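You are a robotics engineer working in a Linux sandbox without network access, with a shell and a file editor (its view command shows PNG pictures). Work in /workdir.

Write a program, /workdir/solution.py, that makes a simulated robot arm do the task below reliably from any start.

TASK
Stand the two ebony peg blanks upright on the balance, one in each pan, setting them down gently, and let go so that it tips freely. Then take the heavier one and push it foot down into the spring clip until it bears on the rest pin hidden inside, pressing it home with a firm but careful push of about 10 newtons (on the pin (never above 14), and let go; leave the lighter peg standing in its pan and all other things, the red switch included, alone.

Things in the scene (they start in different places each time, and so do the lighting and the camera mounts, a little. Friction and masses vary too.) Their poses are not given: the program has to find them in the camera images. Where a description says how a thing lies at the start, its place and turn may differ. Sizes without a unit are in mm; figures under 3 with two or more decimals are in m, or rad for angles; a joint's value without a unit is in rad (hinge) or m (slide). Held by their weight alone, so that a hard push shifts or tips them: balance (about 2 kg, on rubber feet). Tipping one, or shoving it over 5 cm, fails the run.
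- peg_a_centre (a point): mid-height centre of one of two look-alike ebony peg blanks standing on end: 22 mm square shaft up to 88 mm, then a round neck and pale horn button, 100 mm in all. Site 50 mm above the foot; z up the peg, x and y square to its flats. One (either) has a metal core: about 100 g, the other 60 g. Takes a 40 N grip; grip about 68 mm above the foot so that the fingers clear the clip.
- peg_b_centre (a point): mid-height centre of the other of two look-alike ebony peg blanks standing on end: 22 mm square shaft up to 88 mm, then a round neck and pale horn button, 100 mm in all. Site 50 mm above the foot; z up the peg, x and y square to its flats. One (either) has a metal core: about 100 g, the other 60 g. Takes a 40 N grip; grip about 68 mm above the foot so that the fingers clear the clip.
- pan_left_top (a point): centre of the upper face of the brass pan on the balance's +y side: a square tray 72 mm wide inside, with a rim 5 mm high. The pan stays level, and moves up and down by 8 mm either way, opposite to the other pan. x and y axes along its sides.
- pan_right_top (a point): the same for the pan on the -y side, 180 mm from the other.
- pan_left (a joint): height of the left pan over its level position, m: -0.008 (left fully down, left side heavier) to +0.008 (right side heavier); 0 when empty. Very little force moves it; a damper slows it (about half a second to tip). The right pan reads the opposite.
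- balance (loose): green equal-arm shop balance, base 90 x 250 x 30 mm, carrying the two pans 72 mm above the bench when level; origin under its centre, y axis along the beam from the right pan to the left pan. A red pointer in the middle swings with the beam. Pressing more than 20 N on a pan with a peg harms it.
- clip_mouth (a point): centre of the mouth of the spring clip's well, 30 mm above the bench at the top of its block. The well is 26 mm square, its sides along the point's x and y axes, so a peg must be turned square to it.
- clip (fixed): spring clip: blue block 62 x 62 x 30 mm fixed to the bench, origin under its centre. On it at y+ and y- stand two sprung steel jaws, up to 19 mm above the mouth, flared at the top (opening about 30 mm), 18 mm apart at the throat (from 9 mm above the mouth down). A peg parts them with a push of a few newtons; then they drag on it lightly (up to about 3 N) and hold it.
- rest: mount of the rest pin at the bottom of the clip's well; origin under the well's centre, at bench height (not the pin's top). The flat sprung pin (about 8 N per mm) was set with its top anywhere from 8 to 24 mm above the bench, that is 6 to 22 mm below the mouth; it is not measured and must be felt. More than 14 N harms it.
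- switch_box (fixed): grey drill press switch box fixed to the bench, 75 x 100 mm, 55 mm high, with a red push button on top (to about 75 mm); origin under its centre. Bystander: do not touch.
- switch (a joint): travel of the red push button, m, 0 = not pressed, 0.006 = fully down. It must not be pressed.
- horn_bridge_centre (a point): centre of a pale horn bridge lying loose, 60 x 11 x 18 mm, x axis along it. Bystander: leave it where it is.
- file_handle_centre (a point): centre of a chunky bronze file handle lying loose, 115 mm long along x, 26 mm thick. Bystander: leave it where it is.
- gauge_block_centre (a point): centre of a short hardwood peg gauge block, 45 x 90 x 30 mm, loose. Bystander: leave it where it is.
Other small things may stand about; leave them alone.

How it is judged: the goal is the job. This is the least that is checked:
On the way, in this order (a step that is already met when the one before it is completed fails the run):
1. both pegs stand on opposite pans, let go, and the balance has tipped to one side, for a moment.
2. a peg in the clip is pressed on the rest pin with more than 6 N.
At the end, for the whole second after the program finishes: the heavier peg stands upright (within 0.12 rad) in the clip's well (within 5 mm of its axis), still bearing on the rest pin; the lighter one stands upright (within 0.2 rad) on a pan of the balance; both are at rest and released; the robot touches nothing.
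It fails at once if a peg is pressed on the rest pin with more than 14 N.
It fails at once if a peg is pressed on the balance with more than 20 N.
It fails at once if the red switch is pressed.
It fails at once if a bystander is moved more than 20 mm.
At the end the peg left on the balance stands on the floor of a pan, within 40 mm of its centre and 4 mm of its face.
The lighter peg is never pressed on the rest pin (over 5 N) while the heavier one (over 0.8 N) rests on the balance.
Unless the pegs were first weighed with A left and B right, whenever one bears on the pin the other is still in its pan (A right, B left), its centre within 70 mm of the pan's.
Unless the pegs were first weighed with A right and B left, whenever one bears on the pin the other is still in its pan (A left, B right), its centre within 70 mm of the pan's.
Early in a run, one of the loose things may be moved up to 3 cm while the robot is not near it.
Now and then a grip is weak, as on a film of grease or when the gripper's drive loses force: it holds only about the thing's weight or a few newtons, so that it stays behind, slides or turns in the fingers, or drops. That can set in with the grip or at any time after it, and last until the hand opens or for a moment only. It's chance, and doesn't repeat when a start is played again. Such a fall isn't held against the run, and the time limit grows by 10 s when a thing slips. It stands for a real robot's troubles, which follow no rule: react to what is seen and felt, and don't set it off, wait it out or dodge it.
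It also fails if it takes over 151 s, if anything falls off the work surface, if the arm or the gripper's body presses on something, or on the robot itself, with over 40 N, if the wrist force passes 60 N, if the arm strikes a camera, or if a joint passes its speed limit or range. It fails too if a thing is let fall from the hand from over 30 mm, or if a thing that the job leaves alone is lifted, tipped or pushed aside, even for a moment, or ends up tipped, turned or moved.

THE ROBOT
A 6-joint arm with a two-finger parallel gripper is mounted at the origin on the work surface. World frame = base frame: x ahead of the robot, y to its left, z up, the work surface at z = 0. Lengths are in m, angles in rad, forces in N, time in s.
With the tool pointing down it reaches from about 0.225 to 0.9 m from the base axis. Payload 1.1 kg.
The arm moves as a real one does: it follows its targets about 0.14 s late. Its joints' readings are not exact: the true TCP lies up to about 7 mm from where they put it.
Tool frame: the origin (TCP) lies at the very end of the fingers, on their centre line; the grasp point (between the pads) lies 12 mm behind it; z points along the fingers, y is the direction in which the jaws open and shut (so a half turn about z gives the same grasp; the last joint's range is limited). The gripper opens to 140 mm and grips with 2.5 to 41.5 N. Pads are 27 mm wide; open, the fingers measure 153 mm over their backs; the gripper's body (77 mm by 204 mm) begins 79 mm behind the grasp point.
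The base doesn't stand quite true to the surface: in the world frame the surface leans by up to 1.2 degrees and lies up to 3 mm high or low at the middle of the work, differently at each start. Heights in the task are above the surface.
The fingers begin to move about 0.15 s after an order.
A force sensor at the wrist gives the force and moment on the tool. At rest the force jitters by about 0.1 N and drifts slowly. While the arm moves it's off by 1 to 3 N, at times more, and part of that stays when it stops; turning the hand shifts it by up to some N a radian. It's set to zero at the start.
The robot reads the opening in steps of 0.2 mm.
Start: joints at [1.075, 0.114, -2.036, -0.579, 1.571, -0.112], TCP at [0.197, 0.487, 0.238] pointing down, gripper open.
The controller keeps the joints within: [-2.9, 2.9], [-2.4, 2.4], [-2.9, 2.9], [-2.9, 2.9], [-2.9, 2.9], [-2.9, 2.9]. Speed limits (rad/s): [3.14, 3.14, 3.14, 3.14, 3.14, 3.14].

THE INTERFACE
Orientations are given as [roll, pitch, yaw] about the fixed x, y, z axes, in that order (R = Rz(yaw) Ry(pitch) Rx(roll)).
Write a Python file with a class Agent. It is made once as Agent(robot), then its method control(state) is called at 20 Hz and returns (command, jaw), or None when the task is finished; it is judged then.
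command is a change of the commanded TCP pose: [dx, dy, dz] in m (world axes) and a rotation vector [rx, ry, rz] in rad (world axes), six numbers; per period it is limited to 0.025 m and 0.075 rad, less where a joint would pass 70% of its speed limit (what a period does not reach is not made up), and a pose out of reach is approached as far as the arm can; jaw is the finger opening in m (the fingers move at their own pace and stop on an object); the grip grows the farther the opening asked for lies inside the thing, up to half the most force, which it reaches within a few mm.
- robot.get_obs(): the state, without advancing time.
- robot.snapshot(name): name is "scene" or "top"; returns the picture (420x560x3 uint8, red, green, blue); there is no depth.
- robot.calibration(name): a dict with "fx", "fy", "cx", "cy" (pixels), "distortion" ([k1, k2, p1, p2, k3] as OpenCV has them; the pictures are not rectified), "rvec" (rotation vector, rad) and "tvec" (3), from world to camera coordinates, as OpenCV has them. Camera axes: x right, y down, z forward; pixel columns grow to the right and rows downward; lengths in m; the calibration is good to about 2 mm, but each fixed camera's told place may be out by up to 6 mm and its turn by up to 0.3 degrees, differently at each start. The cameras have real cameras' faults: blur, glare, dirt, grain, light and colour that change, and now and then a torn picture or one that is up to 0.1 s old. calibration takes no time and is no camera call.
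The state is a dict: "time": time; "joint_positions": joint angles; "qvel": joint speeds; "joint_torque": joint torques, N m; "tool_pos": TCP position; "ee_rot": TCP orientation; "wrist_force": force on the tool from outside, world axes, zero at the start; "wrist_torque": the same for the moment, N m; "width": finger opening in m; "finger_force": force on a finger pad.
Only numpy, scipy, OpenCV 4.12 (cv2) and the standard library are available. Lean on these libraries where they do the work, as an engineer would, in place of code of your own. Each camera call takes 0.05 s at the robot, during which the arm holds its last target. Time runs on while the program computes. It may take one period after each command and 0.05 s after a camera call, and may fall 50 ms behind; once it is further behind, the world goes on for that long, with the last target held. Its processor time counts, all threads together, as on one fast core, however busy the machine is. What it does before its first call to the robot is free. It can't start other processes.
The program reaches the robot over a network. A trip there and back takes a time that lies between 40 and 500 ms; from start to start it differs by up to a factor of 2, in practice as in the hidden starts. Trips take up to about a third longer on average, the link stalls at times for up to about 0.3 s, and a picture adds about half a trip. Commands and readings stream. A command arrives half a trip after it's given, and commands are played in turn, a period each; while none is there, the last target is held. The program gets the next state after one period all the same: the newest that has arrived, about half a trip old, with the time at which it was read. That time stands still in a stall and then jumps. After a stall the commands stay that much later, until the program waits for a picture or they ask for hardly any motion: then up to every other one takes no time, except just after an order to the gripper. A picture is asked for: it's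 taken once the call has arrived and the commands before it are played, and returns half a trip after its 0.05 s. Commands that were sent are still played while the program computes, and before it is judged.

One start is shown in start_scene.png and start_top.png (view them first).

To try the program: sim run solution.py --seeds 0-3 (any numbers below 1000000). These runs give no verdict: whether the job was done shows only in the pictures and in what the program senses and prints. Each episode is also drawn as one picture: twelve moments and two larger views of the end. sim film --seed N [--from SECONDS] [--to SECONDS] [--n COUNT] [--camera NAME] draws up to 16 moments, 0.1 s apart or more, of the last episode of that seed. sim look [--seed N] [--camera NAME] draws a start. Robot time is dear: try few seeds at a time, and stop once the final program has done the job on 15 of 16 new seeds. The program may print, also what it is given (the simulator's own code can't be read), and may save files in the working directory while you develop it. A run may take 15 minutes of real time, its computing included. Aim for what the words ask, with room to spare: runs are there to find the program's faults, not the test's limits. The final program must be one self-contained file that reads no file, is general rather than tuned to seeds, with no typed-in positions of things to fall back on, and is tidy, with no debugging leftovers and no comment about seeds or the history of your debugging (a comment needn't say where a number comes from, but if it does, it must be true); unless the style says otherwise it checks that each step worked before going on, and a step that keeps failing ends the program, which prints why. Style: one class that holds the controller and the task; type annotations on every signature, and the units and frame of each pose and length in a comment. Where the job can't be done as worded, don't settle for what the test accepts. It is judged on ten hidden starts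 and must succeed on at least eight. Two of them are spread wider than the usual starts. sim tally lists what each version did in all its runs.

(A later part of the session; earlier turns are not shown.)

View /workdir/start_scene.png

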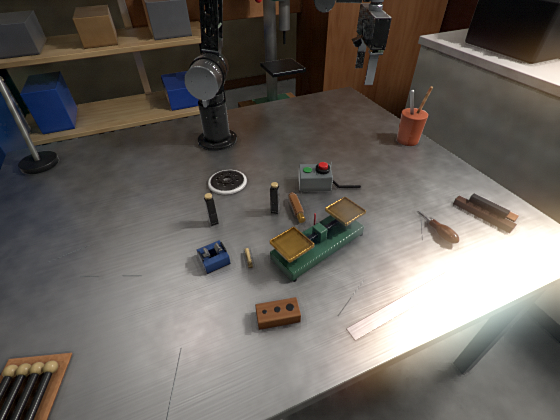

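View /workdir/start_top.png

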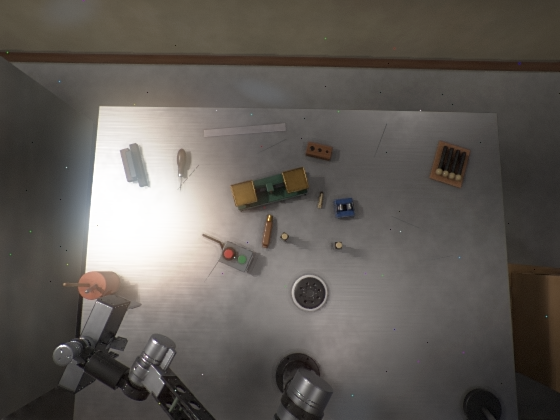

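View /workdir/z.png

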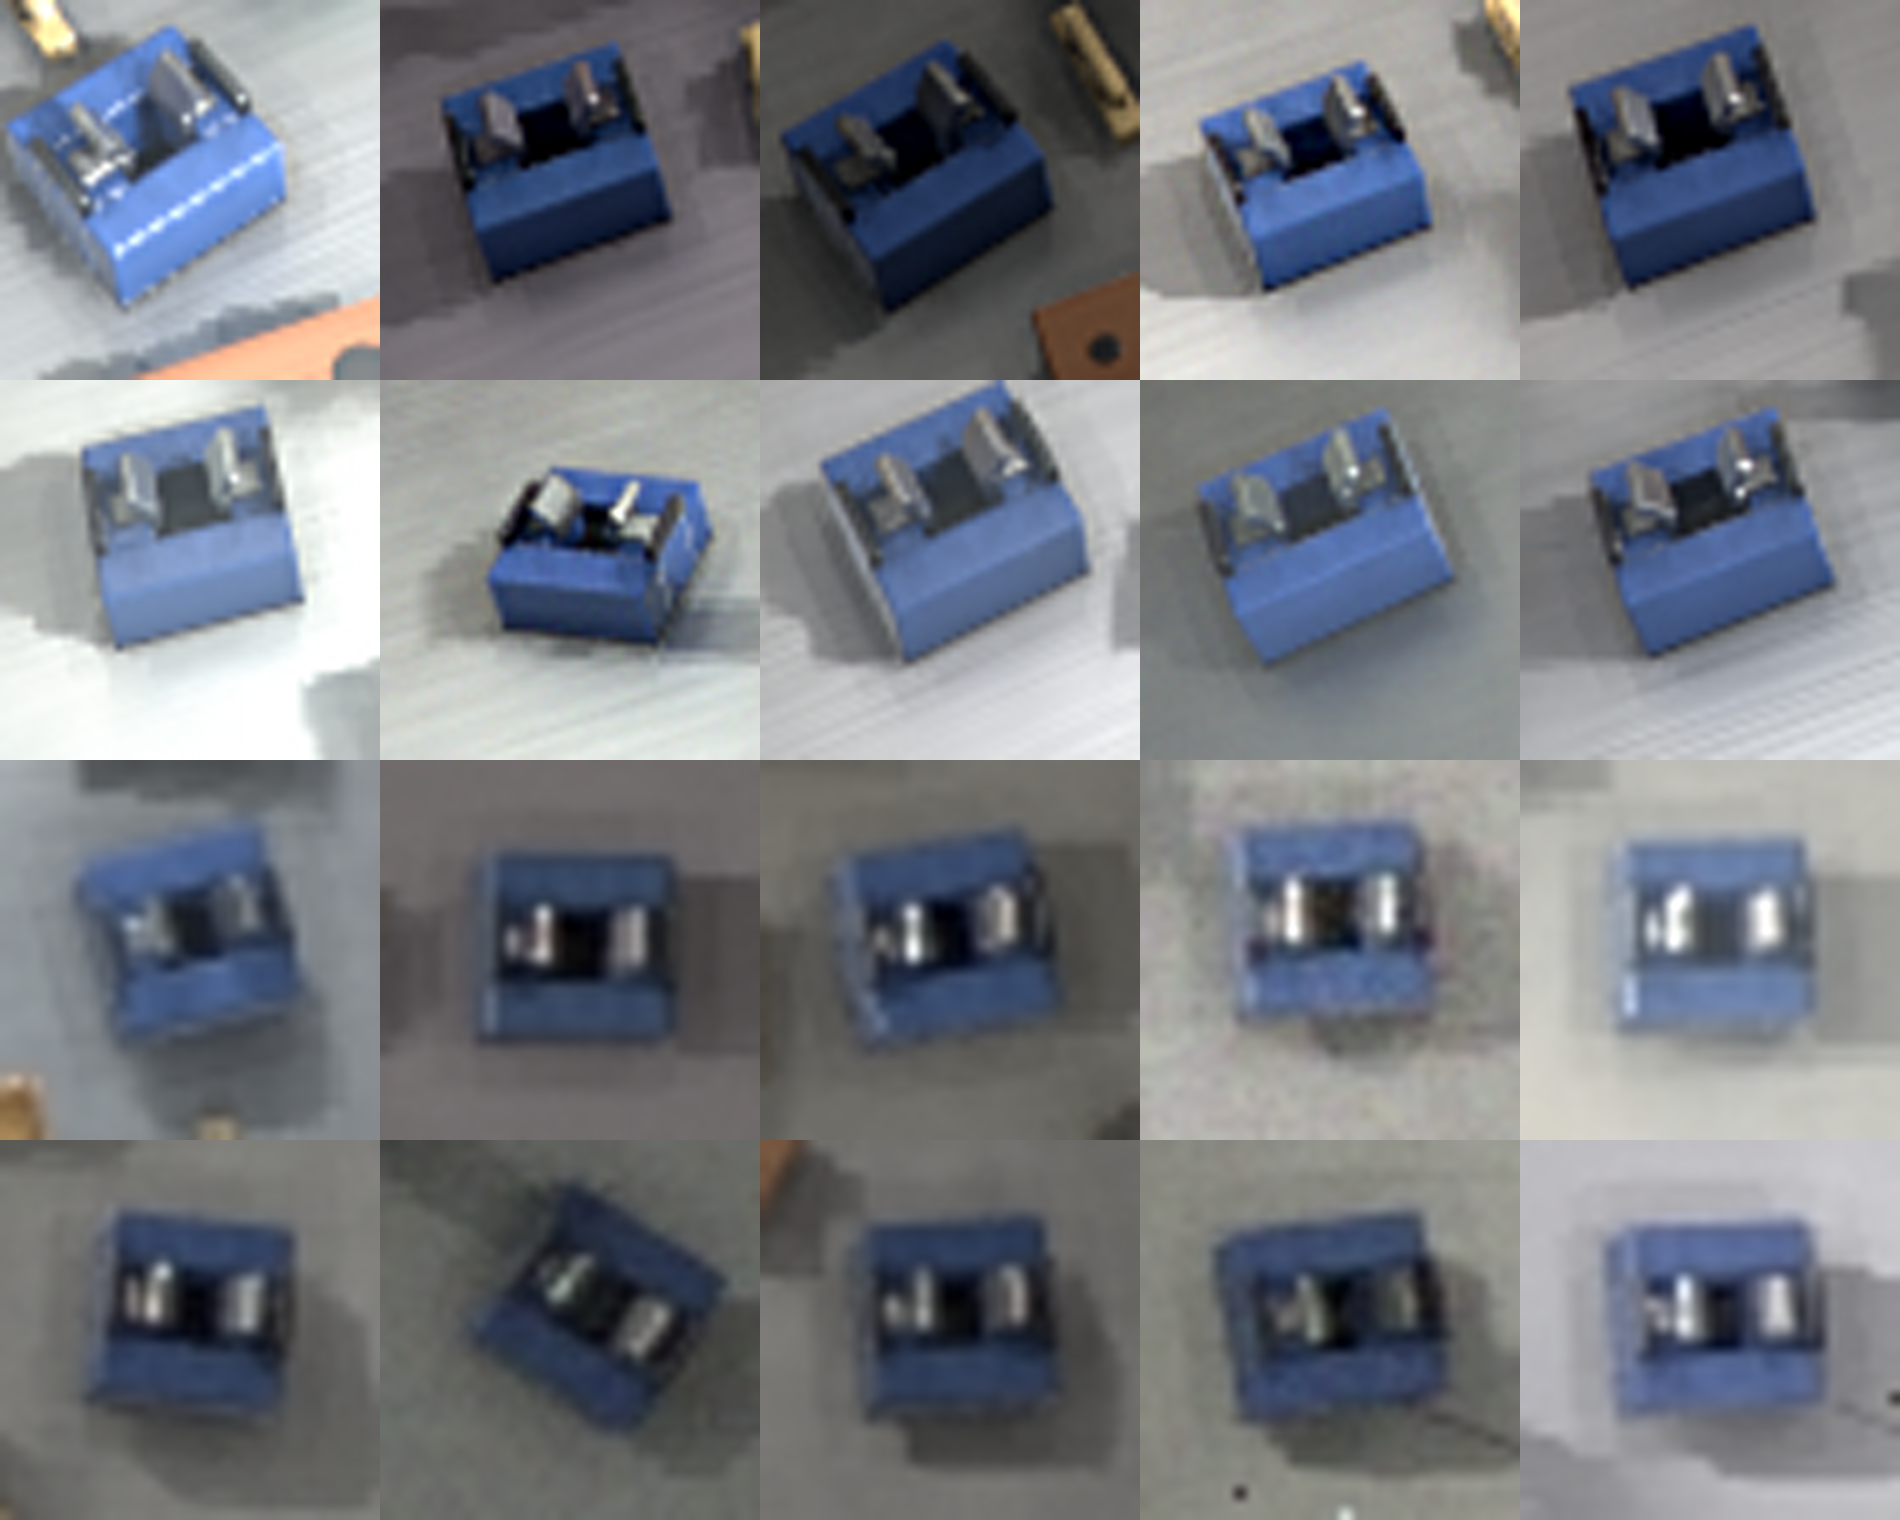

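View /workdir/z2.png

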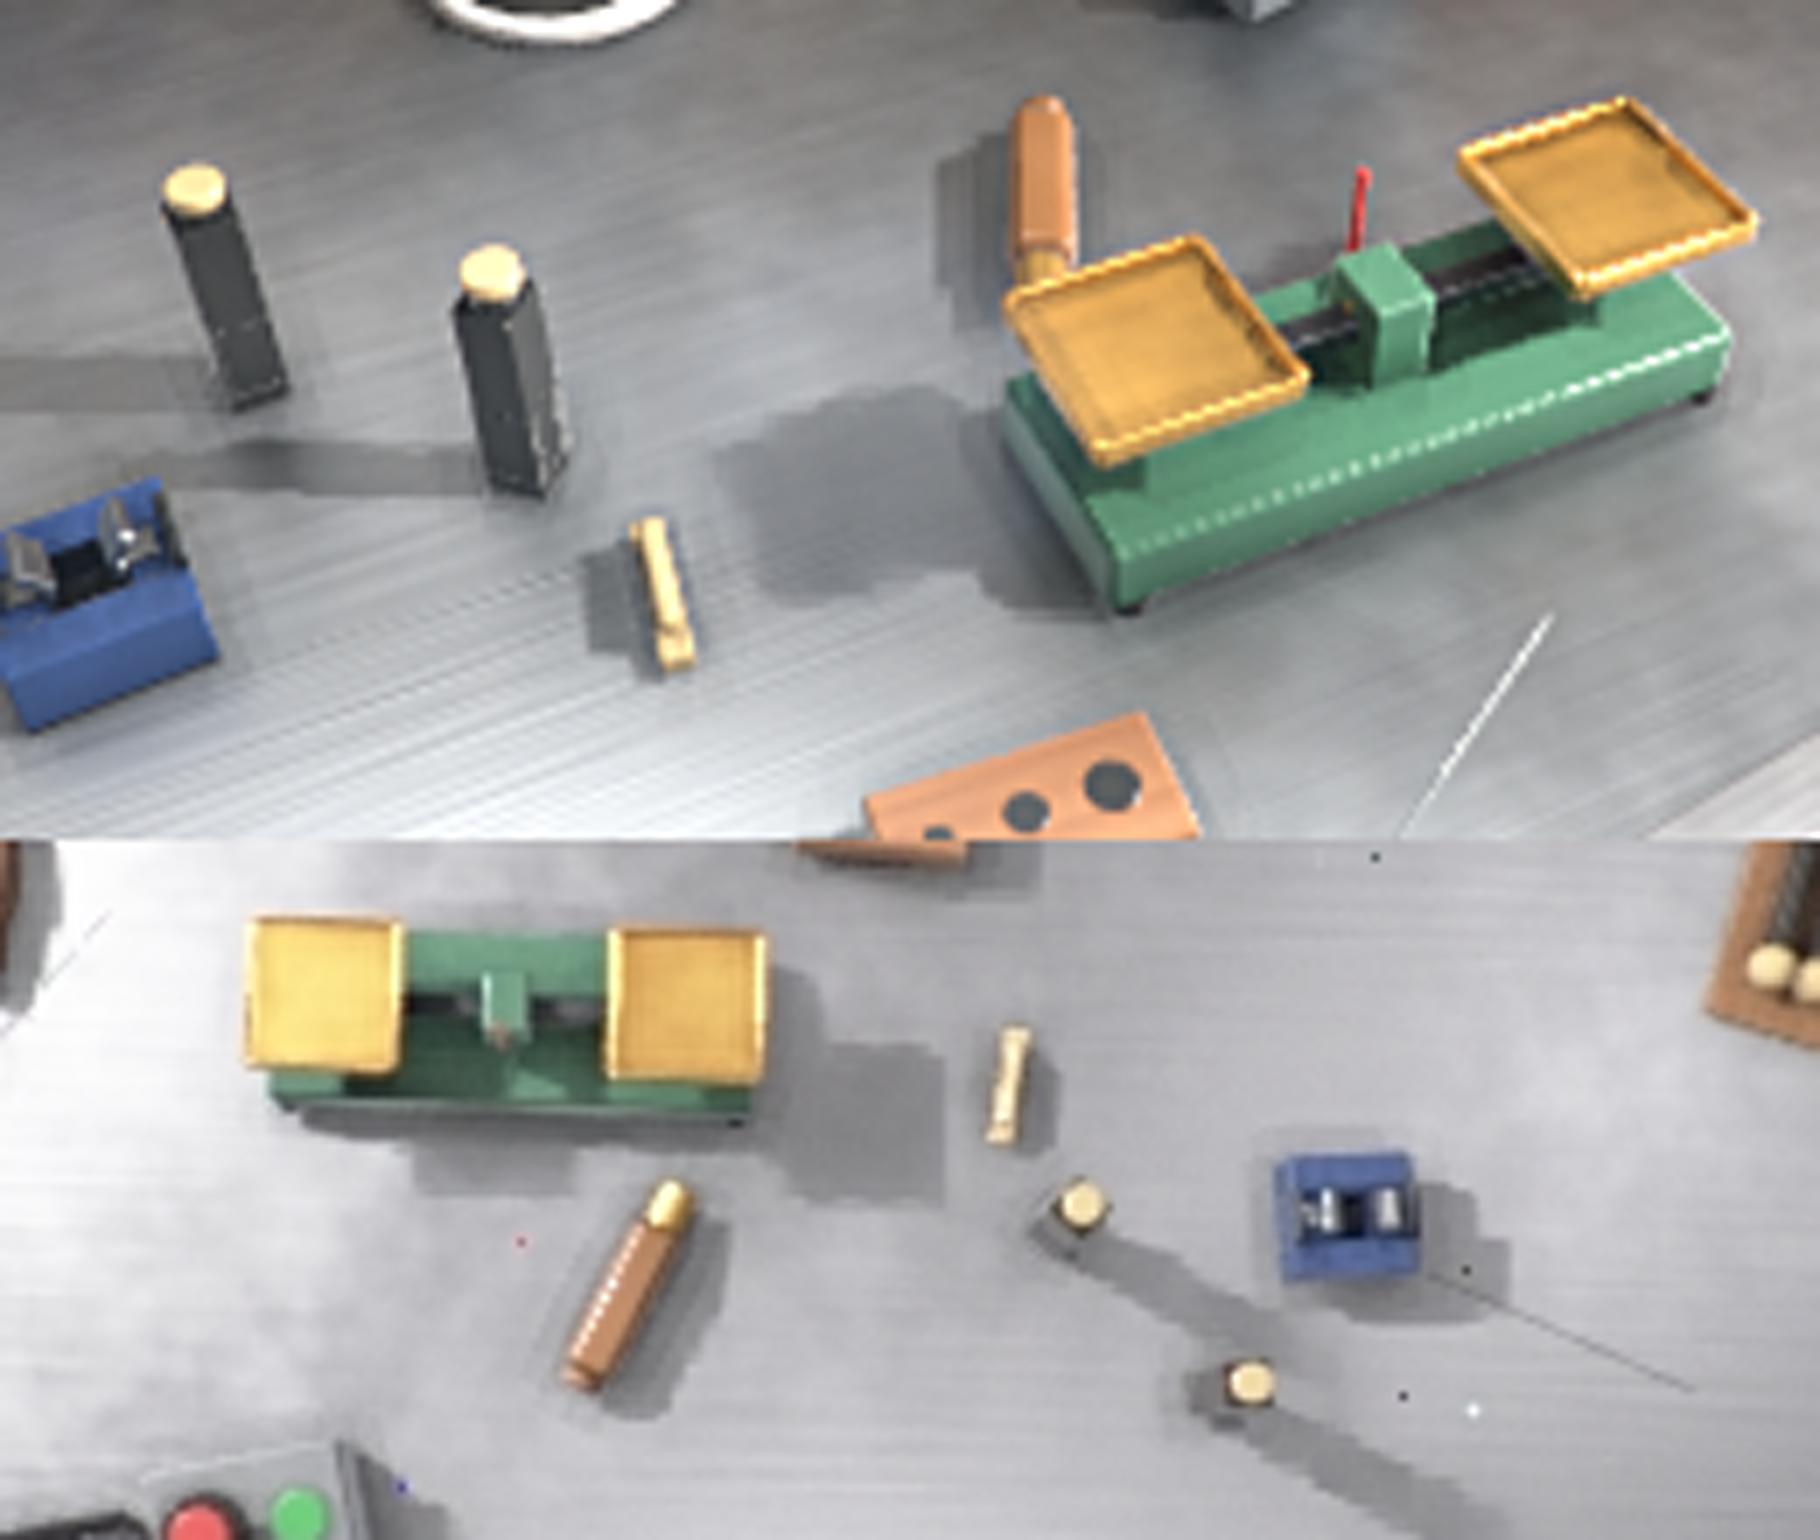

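```bash
cd /workdir; cat > vis.py <<'E'
from __future__ import annotations
import cv2, numpy as np
from scipy.optimize import least_squares
from scipy.spatial.transform import Rotation
from scipy.special import expit
Array=np.ndarray
CELL=0.0025; MAP_ORIGIN=np.array([0.2,-0.6]); MAP_SIZE=(290,480)
class Vis:
    def __init__(self, robot):
        self.robot=robot
        self.cameras={}
        for name in ('scene','top'):
            c=robot.calibration(name)
            rot=cv2.Rodrigues(np.asarray(c['rvec'],float))[0]; t=np.asarray(c['tvec'],float)
            self.cameras[name]=dict(K=np.array([[c['fx'],0,c['cx']],[0,c['fy'],c['cy']],[0,0,1.]]),dist=np.asarray(c['distortion'],float),rvec=np.asarray(c['rvec'],float),R=rot,t=t,eye=-rot.T@t)
    @staticmethod
    def box(material,x,y,sx,sy,z0,z1):
        ring=np.array([[1,1],[-1,1],[-1,-1],[1,-1]])*[sx/2,sy/2]+[x,y]
        return material,np.vstack([np.c_[ring,[z]*4] for z in (z0,z1)])
    @staticmethod
    def disc(material,r,z0,z1):
        a=np.arange(10)*np.pi/5
        return material,np.vstack([np.c_[r*np.cos(a),r*np.sin(a),[z]*10] for z in (z0,z1)])
    @staticmethod
    def placed(parts,pos,rot):
        return [(m,v@rot.T+pos) for m,v in parts]
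    @staticmethod
    def turn(yaw):
        return cv2.Rodrigues(np.array([0.,0.,yaw]))[0]
    def peg_parts(self,r=0.0103):
        return [self.box('ebony',0,0,.022,.022,0,.088),self.disc('ebony',.007,.088,.095),self.disc('horn',r,.095,.1)]
    def peg_model(self,p):
        return self.placed(self.peg_parts(*p[4:]),p[:3],self.turn(p[3]))
    def clip_model(self,p):
        b=self.box
        parts=[b('blue',0,0,.062,.062,0,.03),b('well',0,0,.026,.026,.03,.0301)]
        for s in(-1,1):
            parts+=[b('back',0,s*.029,.026,.004,.03,.042),b('spring',0,s*.02,.02,.014,.03,.034),b('steel',0,s*.0135,.02,.006,.031,.048)]
        return self.placed(parts,p[:3],self.turn(p[3]))
    def balance_model(self,p):
        b=self.box
        w,z0,zb,zt=p[5:] if len(p)>5 else (.078,.069,.005,.03)
        parts=[b('green',0,0,.09,.25,zb,zt),b('beam',0,0,.01,.18,.044,.052),b('green',0,0,.03,.02,.03,.066)]
        for s in(-1,1):
            parts.append(b(f'brass{s}',0,s*.09,w,w,z0+s*p[4],.077+s*p[4]))
        return self.placed(parts,p[:3],self.turn(p[3]))
    def project(self,name,pts):
        c=self.cameras[name]
        return cv2.projectPoints(np.asarray(pts,float).reshape(-1,3),c['rvec'],c['t'],c['K'],c['dist'])[0][:,0]
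    def render(self,name,parts,corner,size):
        """label image supersampled"""
        S=4
        eye=self.cameras[name]['eye']
        uv=((self.project(name,np.vstack([v for _,v in parts]))-corner+.5)*S-.5)
        return uv
    @staticmethod
    def inside(poly,pix):
        e=np.roll(poly,-1,0)-poly
        n=e[:,::-1]*[-1,1]/(np.hypot(*e.T)[:,None]+1e-9)
        if np.sum(n*(poly.mean(0)-poly))<0: n=-n
        return (n.astype(np.float32)@pix-np.sum(n*poly,1).astype(np.float32)[:,None]).min(0)
    def layers(self,name,parts,pix,soft=.36):
        eye=self.cameras[name]['eye']
        uvs=np.split(self.project(name,np.vstack([v for _,v in parts])),np.cumsum([len(v) for _,v in parts])[:-1])
        free=np.ones(pix.shape[1],np.float32); mats={}; faces=[]
        for (m,v),uv in zip(parts[::-1],uvs[::-1]):
            hull=uv[cv2.convexHull(uv.astype(np.float32),returnPoints=False)[:,0]]
            cover=free*expit(np.maximum(self.inside(hull,pix)/soft,-15))
            free=free-cover
            mats[m]=mats.get(m,0)+cover
            if len(v)==8 and np.linalg.norm(v[4]-v[0])>.02:
                for f in ([0,1,5,4],[1,2,6,5],[2,3,7,6],[3,0,4,7]):
                    mid=v[f].mean(0); n=mid-v.mean(0); ray=eye-mid
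                    facing=n@ray/np.sqrt((n@n)*(ray@ray))
                    if facing>0: faces.append(min(1,facing*5)*cover*expit(np.maximum(self.inside(uv[f],pix)/soft,-15)))
        return free,mats,faces
    def fit(self,name,image,model,start,free,steps=10,margin=4):
        start=np.array(start,float); parts=model(start)
        mask=np.zeros(image.shape[:2],np.uint8)
        for _,v in parts: cv2.fillConvexPoly(mask,cv2.convexHull(np.rint(self.project(name,v)).astype(np.int32)),1)
        rows,cols=np.nonzero(cv2.dilate(mask,cv2.getStructuringElement(cv2.MORPH_ELLIPSE,(2*margin+1,)*2)))
        pix=np.array([cols,rows],np.float32); data=image[rows,cols].astype(float)
        pitch=max(7,int(np.sqrt(len(rows)/25)))
        knots=(np.unique(pix//pitch,axis=1)+.5)*pitch
        ground=np.exp(-np.minimum(((pix[:,None]-knots[:,:,None])**2).sum(0)/(.8*pitch**2),20))
        weight=np.ones(len(rows)); scale=np.where(np.arange(len(start))==3,.05,.001)[free]
        out={}
        def residual(x):
            p=start.copy(); p[free]+=x*scale
            bg,mats,faces=self.layers(name,model(p),pix)
            A=np.vstack([bg,*mats.values(),*faces,ground*bg])*weight
            ridge=np.where(np.arange(len(A))<=len(mats),1e-4,.5)
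            b=data*weight[:,None]
            col=np.linalg.solve(A@A.T+np.diag(ridge),A@b)
            out['col']=dict(zip(['ground',*mats],col))
            return (A.T@col-b).ravel()
        x=np.zeros(len(free))
        for it in range(steps):
            r=residual(x)
            J=np.array([(residual(x+.1*d)-r)/.1 for d in np.eye(len(x))])
            H=J@J.T+1e-3*np.eye(len(x))
            dx=np.clip(-np.linalg.solve(H,J@r)*1.3,-3,3); x+=dx
            err=np.linalg.norm(r.reshape(-1,3),axis=1)/weight
            if it>=2: weight=1/np.sqrt(1+(err/(3*np.median(err)+5))**2)
            if it>3 and abs(dx).max()<.04: break
        p=start.copy(); p[free]+=x*scale
        return p,float(np.mean(err**2)/data.var(0).sum()),np.sqrt(np.diag(np.linalg.inv(H))*np.mean(r**2))*scale,out['col']
    def plan_view(self,name,image,z):
        c=self.cameras[name]
        H=np.c_[c['R'][:,:2]*CELL,c['R']@np.r_[MAP_ORIGIN,z]+c['t']]
        m=cv2.initUndistortRectifyMap(c['K'],c['dist'],np.linalg.inv(H),np.eye(3),MAP_SIZE,cv2.CV_32FC1)
        return cv2.remap(image,*m,cv2.INTER_LINEAR)
    @staticmethod
    def tints(image):
        small=cv2.resize(image,None,fx=.25,fy=.25,interpolation=cv2.INTER_AREA).astype(np.uint8)
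        bench=cv2.resize(cv2.medianBlur(small,21),image.shape[1::-1]).astype(np.float32)+5
        im=cv2.GaussianBlur(image,(0,0),.7)*bench.mean(2,keepdims=True)/bench
        r,g,b=cv2.split(im/(im.mean(2,keepdims=True)+25))
        grey=im.mean(2)
        closed=cv2.morphologyEx(grey,cv2.MORPH_CLOSE,np.ones((1,23),np.uint8))
        return dict(yellow=np.clip(np.minimum(r,g)-b-.5*np.maximum(g-r,0),0,.35),green=np.clip(g-np.maximum(r,(r+b)/2),0,.2),blue=np.clip(b-np.maximum(r,g),0,.25),dark=np.clip(1-(grey+3)/(closed+3),0,.5))
    @staticmethod
    def peak(score):
        _,v,_,at=cv2.minMaxLoc(score)
        return MAP_ORIGIN+CELL*np.array(at),v
    @staticmethod
    def blob(m,s):
        return np.maximum(cv2.GaussianBlur(m,(0,0),s)-cv2.GaussianBlur(m,(0,0),2*s),0)
    def spot_clip(self,t):
        s=[self.blob(self.plan_view(n,t[n]['blue'],.025),8) for n in t]
        return self.peak(np.prod(np.array(s)+.003,0))
    def spot_balance(self,n,t):
        y=self.plan_view(n,t['yellow'],.075); y=cv2.blur(y,(27,27))*1.5-cv2.blur(y,(45,45))*.5
        g=cv2.blur(self.plan_view(n,t['green'],.03),(31,31))
        best=(-1,)
        for yaw in np.arange(-np.pi/2,np.pi/2,.05):
            d=self.turn(yaw)[:2,1]*.09/CELL
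            a,b=(np.maximum(cv2.warpAffine(y,np.c_[np.eye(2),s*d],MAP_SIZE),0) for s in(-1,1))
            xy,v=self.peak(a*b*np.sqrt(np.maximum(g,0)))
            if v>best[0]: best=(v,np.r_[xy,0,yaw,0])
        return best[1],best[0]
    def peg_map(self,n,t,z=0):
        button=self.plan_view(n,self.blob(t['yellow'],2),z+.098)
        if n=='top': return button
        col=np.array([self.plan_view(n,t['dark'],z+h) for h in(.01,.025,.04,.055,.07)])
        return button*cv2.GaussianBlur(np.sort(col,0)[:4].mean(0),(0,0),1.5)
E
cat > t1.py <<'E'
import os;os.environ['OPENBLAS_NUM_THREADS']='1'
import pickle,time,sys
from vis import *
np.set_printoptions(precision=1,suppress=True,linewidth=200)
class R:
    def __init__(s,d): s.d=d
    def calibration(s,n): return s.d['cal'][n]
def tile(v,n,im,parts,h):
    c=v.project(n,np.vstack([p for _,p in parts])); c=np.rint((c.min(0)+c.max(0))/2).astype(int); k=180/(2*h)
    t=im[c[1]-h:c[1]+h,c[0]-h:c[0]+h,::-1]; t=np.clip(cv2.resize(t*min(3,130/t.mean()),(180,180),interpolation=cv2.INTER_CUBIC),0,255).astype(np.uint8)
    for _,p in parts: cv2.polylines(t,[cv2.convexHull(np.rint((v.project(n,p)-c+h+.5)*k-.5).astype(np.int32))],True,(0,0,255))
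    return t
def f(p): return np.r_[p[:2]*1e3,np.degrees(p[3]),p[4:]*1e3]
if __name__=='__main__':
  rows=[]
  for i in range(20):
    d=pickle.load(open(f'data/s{i}.pkl','rb')); v=Vis(R(d)); t0=time.process_time()
    im={n:d[n][0].astype(np.float32) for n in('scene','top')}; t={n:v.tints(im[n]) for n in im}; row=[]
    print('seed',i)
    for n in im:
        p0,s=v.spot_balance(n,t[n]); p=v.fit(n,im[n],v.balance_model,p0,[0,1,3])[0]
        p,c,sd,_=v.fit(n,im[n],v.balance_model,np.r_[p,.078,.069,.005,.03],[0,1,3,4,5,6,7,8] if n=='scene' else [0,1,3,5]); print(' bal',n,f(p0),f(p),'%.3f %.2f'%(s,c)); row.append(tile(v,n,im[n],v.balance_model(p),60))
    t1=time.process_time()
    xy,s=v.spot_clip(t)
    for n in im:
        xy,s=v.spot_clip({n:t[n]})
        p,c,sd,_=min((v.fit(n,im[n],v.clip_model,np.r_[xy,0,y],[0,1,3],4) for y in np.arange(-3,3)*np.pi/6),key=lambda r:r[1])
        p,c,sd,_=v.fit(n,im[n],v.clip_model,p,[0,1,3]); print(' clip',n,f(p),'%.3f %.2f'%(s,c)); row.append(tile(v,n,im[n],v.clip_model(p),25))
    t2=time.process_time()
    m={n:v.peg_map(n,t[n]) for n in im}
    sc=m['top']*cv2.dilate(m['scene'],np.ones((17,17),np.uint8))
    for k in range(3):
        xy,s=v.peak(sc); at=tuple(int(a) for a in np.rint((xy-MAP_ORIGIN)/CELL)); cv2.circle(sc,at,12,0,-1)
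        print(' peg score %.2f'%(s*1e3),end='')
        if k==2: break
        for n in im:
            q,s=v.peak(m[n]*cv2.circle(np.zeros_like(sc),at,11,1,-1))
            p,c,sd,_=min((v.fit(n,im[n],v.peg_model,np.r_[q,0,y],[0,1,3],6) for y in np.arange(3)*np.pi/6),key=lambda r:r[1])
            p,c,sd,_=v.fit(n,im[n],v.peg_model,np.r_[p,.0103],[0,1,3,4]); p[3]%=np.pi/2;print(' ',n,f(p),'%.3f %.2f sd %.1f'%(s,c,np.degrees(sd[2])),end=''); row.append(tile(v,n,im[n],v.peg_model(p),25 if n=='scene' else 12))
        print()
    print('  T %.2f %.2f %.2f'%(t1-t0,t2-t1,time.process_time()-t2)); rows.append(cv2.hconcat(row))
  cv2.imwrite('z.png',cv2.vconcat(rows[:10]));cv2.imwrite('z2.png',cv2.vconcat(rows[10:]))
E
python3 t1.py
```

View /workdir/z.png

```text
seed 0
 bal scene [640.   57.5  -9.8   0. ] [644.9  53.9 -10.7   2.2  75.8  81.    2.5  29.2] 0.056 0.19
 bal top [657.5  50.  -12.7   0. ] [657.   52.7 -10.9   0.   75.6  69.    5.   30. ] 0.031 0.18
 clip scene [ 644.5 -274.6  -95.6] 0.099 0.57
 clip top [ 627.7 -267.4  -14.8] 0.092 0.10
 peg score 4.26  scene [ 458.  -126.8   47.3    9.7] 0.055 0.12 sd 0.7  top [ 474.6 -125.8   34.9   10.6] 0.077 0.21 sd 0.9
 peg score 4.03  scene [ 370.7 -324.    26.     9.9] 0.056 0.12 sd 0.7  top [ 384.8 -320.    30.    10.8] 0.073 0.07 sd 0.5
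 peg score 1.75  T 0.68 0.31 0.30
seed 1
 bal scene [577.5  37.5   7.4   0. ] [575.1  37.2   9.3   0.3  72.1  64.3   3.4  34.3] 0.065 0.28
 bal top [567.5  47.5  10.3   0. ] [565.5  46.7   9.5   0.   71.2  69.    5.   30. ] 0.043 0.16
 clip scene [ 715.6 -142.4  -70.1] 0.098 0.47
 clip top [ 685.2 -132.4   12.7] 0.086 0.14
 peg score 2.59  scene [ 378.6 -302.6   14.9   10.2] 0.035 0.11 sd 0.3  top [ 371.2 -292.9   21.7   10.9] 0.075 0.13 sd 0.6
 peg score 2.13  scene [ 533.3 -163.1    7.9   10.1] 0.030 0.09 sd 0.3  top [ 524.9 -152.5   16.3   10.4] 0.070 0.11 sd 0.6
 peg score 1.43  T 0.65 0.30 0.29
seed 2
 bal scene [597.5  30.  -32.7   0. ] [591.3  31.9 -33.6   2.3  75.6  68.5   1.6  17.7] 0.064 0.20
 bal top [595.   30.  -32.7   0. ] [597.8  30.9 -33.5   0.   75.6  69.    5.   30. ] 0.061 0.12
 clip scene [ 547.  -163.3   -6.8] 0.095 0.50
 clip top [ 527.9 -162.4  -21.3] 0.081 0.21
 peg score 3.87  scene [ 505.  -263.8   26.6    9.5] 0.059 0.06 sd 0.3  top [ 503.1 -265.7   40.4   10.7] 0.065 0.20 sd 0.9
 peg score 3.60  scene [ 418.8 -129.9    6.7   10.2] 0.047 0.24 sd 0.4  top [ 419.2 -130.5    5.2   10.6] 0.077 0.20 sd 0.9
 peg score 1.74  T 0.58 0.29 0.29
seed 3
 bal scene [557.5 112.5   1.7   0. ] [554.9 111.1   0.8  -0.   76.1  73.   10.   17.6] 0.076 0.36
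 bal top [550.  110.    1.7   0. ] [550.  110.4   0.    0.   75.2  69.    5.   30. ] 0.078 0.22
 clip scene [ 654.6 -313.    38.8] 0.095 0.54
 clip top [ 624.1 -311.9  -34.6] 0.097 0.10
 peg score 5.06  scene [ 519.5 -133.    61.9    9.7] 0.061 0.05 sd 0.2  top [ 514.1 -137.2   66.     8.6] 0.082 0.25 sd 1.6
 peg score 5.03  scene [ 434.3 -219.1   50.8    9.5] 0.063 0.08 sd 0.3  top [ 425.1 -221.4   52.1   11.1] 0.080 0.17 sd 1.2
 peg score 3.28  T 0.60 0.31 0.30
seed 4
 bal scene [650.  207.5  16.    0. ] [648.3 205.5  16.9   1.5  85.   74.7   2.1  29. ] 0.056 0.35
 bal top [652.5 197.5  16.    0. ] [652.  197.6  16.8   0.   72.3  69.    5.   30. ] 0.070 0.29
 clip scene [ 608.6 -205.    -0.2] 0.105 0.25
 clip top [ 586.2 -203.9   -1.4] 0.077 0.23
 peg score 5.43  scene [ 488.5 -120.6   54.     9.4] 0.063 0.11 sd 0.3  top [ 497.4 -120.5   40.    10.3] 0.087 0.28 sd 1.5
 peg score 4.61  scene [574.9  39.3  52.   10.2] 0.057 0.09 sd 0.2  top [581.9  36.5  54.4  10.4] 0.080 0.17 sd 1.3
 peg score 4.17  T 0.63 0.29 0.30
seed 5
 bal scene [650.   85.  -12.7   0. ] [647.9  83.8 -11.7   0.9  76.1  71.4  14.3  23.6] 0.067 0.38
 bal top [645.   85.  -12.7   0. ] [645.1  84.6 -12.2   0.   72.3  69.    5.   30. ] 0.065 0.25
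 clip scene [ 591.1 -138.9  -17.4] 0.099 0.18
 clip top [ 559.8 -129.9  -17.4] 0.080 0.39
 peg score 3.95  scene [ 456.8 -257.3   14.9    9.9] 0.046 0.12 sd 0.4  top [ 447.8 -251.9   13.7   10.2] 0.087 0.10 sd 0.5
 peg score 2.92  scene [438.8 -98.7  87.9  10.7] 0.033 0.21 sd 0.4  top [435.7 -92.1  78.8  10. ] 0.088 0.17 sd 1.4
 peg score 2.60  T 0.60 0.31 0.30
seed 6
 bal scene [652.5  37.5  -9.8   0. ] [649.4  38.8 -13.    2.9  74.4  73.9   4.4  25.5] 0.046 0.18
 bal top [647.5  37.5 -12.7   0. ] [648.6  36.4 -12.3   0.   73.9  69.    5.   30. ] 0.078 0.17
 clip scene [ 620.5 -320.1    0.7] 0.102 0.47
 clip top [ 589.4 -320.9   -6.5] 0.087 0.19
 peg score 4.88  scene [ 615.9 -241.2   10.5    9.4] 0.055 0.06 sd 0.2  top [ 614.4 -243.    13.6   10.3] 0.089 0.24 sd 1.1
 peg score 4.82  scene [ 507.8 -200.9   12.7    9.8] 0.061 0.06 sd 0.3  top [ 508.3 -203.1   14.8   10.5] 0.080 0.14 sd 0.5
 peg score 3.09  T 0.60 0.31 0.30
seed 7
 bal scene [615.   92.5 -18.4   0. ] [612.8  91.8 -18.    2.9  76.6  71.5   2.3  24.1] 0.036 0.14
 bal top [615.   87.5 -18.4   0. ] [615.7  86.8 -17.6   0.   74.2  69.    5.   30. ] 0.070 0.17
 clip scene [ 665.4 -180.     7.5] 0.101 0.30
 clip top [ 643.9 -184.4   10.4] 0.095 0.31
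 peg score 3.56  scene [ 507.1 -100.3   11.4    9.6] 0.050 0.07 sd 0.4  top [ 509.1 -104.9   22.7   10.1] 0.071 0.14 sd 0.8
 peg score 3.41  scene [ 579.2 -249.    26.9    9.6] 0.049 0.05 sd 0.3  top [ 578.9 -251.7   36.9    9.8] 0.069 0.06 sd 0.4
 peg score 2.07  T 0.62 0.29 0.30
seed 8
 bal scene [660.  142.5  -9.8   0. ] [654.6 144.4  -8.9  -2.   74.8  72.5   2.7  21.5] 0.070 0.15
 bal top [642.5 145.   -9.8   0. ] [645.2 146.7  -9.9   0.   74.4  69.    5.   30. ] 0.078 0.15
 clip scene [ 688.  -222.9    3.1] 0.098 0.23
 clip top [ 653.8 -225.8    3.9] 0.085 0.14
 peg score 4.64  scene [ 470.1 -122.2   58.4    9.4] 0.058 0.14 sd 0.2  top [ 462.  -123.5   60.6   10.7] 0.080 0.27 sd 1.7
 peg score 4.53  scene [ 396.6 -284.1   51.9    8.9] 0.061 0.19 sd 0.5  top [ 390.5 -286.6   54.6   10.7] 0.075 0.11 sd 0.6
 peg score 2.69  T 0.57 0.29 0.30
seed 9
 bal scene [662.5 122.5   1.7   0. ] [657.7 120.5   1.9  -0.4  76.6  71.8  11.   13.4] 0.073 0.39
 bal top [665.  122.5   1.7   0. ] [663.2 119.9   1.5   0.   70.8  69.    5.   30. ] 0.066 0.21
 clip scene [ 596.8 -141.     1. ] 0.107 0.23
 clip top [ 579.8 -140.1    2.3] 0.076 0.28
 peg score 3.75  scene [436.  -31.7  51.3  10.7] 0.048 0.31 sd 0.4  top [450.  -31.4  37.   10.1] 0.079 0.34 sd 1.8
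 peg score 3.36  scene [ 448.  -253.5   23.3    9.6] 0.053 0.06 sd 0.3  top [ 460.9 -251.9   34.3   11.1] 0.063 0.19 sd 0.8
 peg score 3.22  T 0.64 0.30 0.30
seed 10
 bal scene [627.5 192.5 -21.2   0. ] [629.6 191.9 -20.5   1.5  76.9  78.3   8.1  25.4] 0.063 0.15
 bal top [625.  190.  -21.2   0. ] [625.2 189.  -21.3   0.   74.4  69.    5.   30. ] 0.066 0.14
 clip scene [ 581.4 -245.2    0.2] 0.102 0.23
 clip top [ 550.1 -246.9   -3.1] 0.090 0.29
 peg score 5.67  scene [ 477.3 -234.2   10.9    9.8] 0.067 0.08 sd 0.2  top [ 475.5 -238.4   11.5   10.4] 0.085 0.16 sd 0.7
 peg score 5.16  scene [ 633.1 -159.6   50.4    9.1] 0.063 0.06 sd 0.3  top [ 629.8 -163.4   41.8   10.4] 0.082 0.11 sd 0.6
 peg score 2.32  T 0.59 0.30 0.31
seed 11
 bal scene [565.   15.  -38.4   0. ] [561.   16.1 -38.5   1.6  74.2  67.6   2.6  16.2] 0.062 0.25
 bal top [555.   20.  -38.4   0. ] [556.6  21.1 -36.9   0.   75.1  69.    5.   30. ] 0.026 0.12
 clip scene [ 673.7 -201.    -0.7] 0.101 0.25
 clip top [ 648.7 -196.8   -1.1] 0.078 0.19
 peg score 3.60  scene [ 364.8 -352.    12.2    9.5] 0.057 0.05 sd 0.2  top [ 359.5 -348.5   11.5   10.2] 0.063 0.10 sd 0.5
 peg score 2.91  scene [ 521.4 -162.2   87.7    9.4] 0.056 0.06 sd 0.2  top [ 516.8 -158.    10.4   10.8] 0.052 0.16 sd 1.1
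 peg score 1.96  T 0.65 0.32 0.30
seed 12
 bal scene [665.   52.5  -4.1   0. ] [660.8  55.9  -2.   -0.8  73.2  67.1  11.7  37.4] 0.024 0.30
 bal top [657.5  57.5  -1.2   0. ] [657.9  58.7  -1.7   0.   74.8  69.    5.   30. ] 0.073 0.11
 clip scene [ 682.7 -185.8   -6.2] 0.090 0.17
 clip top [ 662.  -180.2   -7.2] 0.089 0.19
 peg score 2.58  scene [529.9 -29.9   9.3   9.7] 0.039 0.07 sd 0.4  top [525.5 -24.9  31.6  10.4] 0.066 0.23 sd 1.5
 peg score 2.51  scene [ 534.6 -285.    78.2   10.1] 0.042 0.04 sd 0.2  top [ 531.6 -282.3   73.4   10.3] 0.060 0.12 sd 0.7
 peg score 2.15  T 0.68 0.33 0.31
seed 13
 bal scene [660.  112.5 -15.5   0. ] [656.4 112.7 -14.9   0.3  75.2  69.3   2.9  23.8] 0.074 0.32
 bal top [660.  115.  -15.5   0. ] [660.8 116.  -14.7   0.   71.7  69.    5.   30. ] 0.038 0.11
 clip scene [ 502.4 -223.2   59.3] 0.100 0.27
 clip top [ 481.2 -210.8  -33.6] 0.073 0.15
 peg score 2.86  scene [ 541.1 -133.1   53.7    9.9] 0.049 0.05 sd 0.2  top [ 547.  -131.    53.4   10.5] 0.058 0.34 sd 1.4
 peg score 2.23  scene [533.  -17.7  83.   10. ] 0.039 0.08 sd 0.2  top [540.  -16.4  85.9  10. ] 0.057 0.28 sd 1.6
 peg score 1.78  T 0.65 0.30 0.30
seed 14
 bal scene [575.   10.   13.1   0. ] [578.6   9.6  14.3  -1.4  74.4  80.3   8.9  31.7] 0.049 0.30
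 bal top [572.5  10.   16.    0. ] [573.   11.4  14.6   0.   72.7  69.    5.   30. ] 0.056 0.10
 clip scene [ 617.2 -229.5    8.7] 0.096 0.23
 clip top [ 591.2 -229.6   11.9] 0.080 0.20
 peg score 2.67  scene [ 506.2 -152.9   69.9    9.9] 0.033 0.08 sd 0.3  top [ 507.8 -150.1   74.3   10.9] 0.080 0.14 sd 1.2
 peg score 2.62  scene [ 606.9 -118.8   78.5    5.8] 0.037 0.20 sd 1.0  top [ 572.5 -101.9   88.6    2.2] 0.080 0.12 sd 0.8
 peg score 2.47  T 0.66 0.30 0.31
seed 15
 bal scene [600.  227.5  -9.8   0. ] [596.  228.6  -8.9   1.7  74.7  67.3  13.3  43.8] 0.070 0.43
 bal top [595.  230.   -9.8   0. ] [594.9 233.3  -8.9   0.   70.6  69.    5.   30. ] 0.048 0.08
 clip scene [ 720.2 -172.2    2.6] 0.092 0.20
 clip top [ 694.3 -165.1    3.3] 0.084 0.20
 peg score 3.42  scene [ 442.9 -295.1   82.1    9.5] 0.050 0.05 sd 0.2  top [ 429.3 -291.8   85.1    9.9] 0.068 0.07 sd 0.4
 peg score 3.32  scene [524.1 -53.    1.8   9.5] 0.046 0.07 sd 0.3  top [517.7 -48.1  11.    9.9] 0.072 0.15 sd 0.9
 peg score 2.24  T 0.61 0.31 0.30
seed 16
 bal scene [690.  122.5   4.5   0. ] [691.8 122.9   7.5  -0.9  75.   73.    8.7  39.5] 0.034 0.28
 bal top [682.5 115.    7.4   0. ] [681.7 115.4   7.4   0.   71.3  69.    5.   30. ] 0.052 0.07
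 clip scene [ 595.4 -330.3    3.8] 0.102 0.37
 clip top [ 558.9 -347.4    5.6] 0.085 0.10
 peg score 2.39  scene [ 512.9 -162.7   68.4   10.2] 0.038 0.06 sd 0.2  top [ 508.  -172.2   65.9   11. ] 0.063 0.20 sd 1.2
 peg score 2.03  scene [700.   -4.9  59.5  13. ] 0.025 0.15 sd 0.5  top [718.1   4.   48.9  10.5] 0.083 0.18 sd 1.7
 peg score 2.02  T 0.65 0.32 0.30
seed 17
 bal scene [595.   65.    1.7   0. ] [599.5  59.2   1.9   1.2  72.4  83.9   8.5  22.7] 0.059 0.17
 bal top [585.   67.5   1.7   0. ] [586.6  67.4   0.6   0.   75.   69.    5.   30. ] 0.074 0.15
 clip scene [ 632.  -355.2   -2.9] 0.102 0.42
 clip top [ 599.1 -345.9  -16.8] 0.088 0.22
 peg score 3.92  scene [ 453.3 -139.8   66.5    9.6] 0.050 0.06 sd 0.2  top [ 441.9 -132.9   81.9   10.1] 0.079 0.20 sd 1.5
 peg score 3.26  scene [479.5 -37.6   7.1   9.3] 0.042 0.18 sd 0.4  top [469.5 -31.   14.3  10.5] 0.078 0.27 sd 2.4
 peg score 1.51  T 0.59 0.32 0.30
seed 18
 bal scene [670.  150.    1.7   0. ] [670.1 147.5  -0.6   0.2  77.5  73.2  23.2  25.3] 0.071 0.37
 bal top [667.5 147.5  -1.2   0. ] [667.6 146.8  -0.7   0.   74.2  69.    5.   30. ] 0.076 0.15
 clip scene [ 606.2 -279.7    4.5] 0.101 0.15
 clip top [ 575.4 -280.9    3.9] 0.085 0.15
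 peg score 4.30  scene [ 490.5 -214.5    0.3    9.7] 0.054 0.05 sd 0.2  top [ 484.  -214.5    6.4   10. ] 0.080 0.15 sd 0.6
 peg score 3.51  scene [ 571.  -134.6   45.8   10.2] 0.043 0.08 sd 0.3  top [ 567.7 -133.9   44.6   10.8] 0.081 0.14 sd 0.7
 peg score 3.15  T 0.64 0.31 0.31
seed 19
 bal scene [637.5 155.   -4.1   0. ] [639.8 148.8  -4.2   0.9  72.1  85.5   6.8  23.6] 0.071 0.22
 bal top [642.5 152.5  -4.1   0. ] [643.8 154.8  -4.7   0.   73.5  69.    5.   30. ] 0.063 0.14
 clip scene [ 544.3 -162.3   20.7] 0.102 0.29
 clip top [ 524.1 -163.5   22.6] 0.084 0.16
 peg score 3.10  scene [ 348.  -319.9   21.2    9.6] 0.047 0.06 sd 0.3  top [ 352.3 -314.1   18.9   10.4] 0.066 0.10 sd 0.6
 peg score 2.87  scene [440.  -30.2  54.1   9.5] 0.040 0.53 sd 0.3  top [449.9 -27.5  55.5  10. ] 0.071 0.18 sd 1.3
 peg score 2.53  T 0.60 0.30 0.30
```

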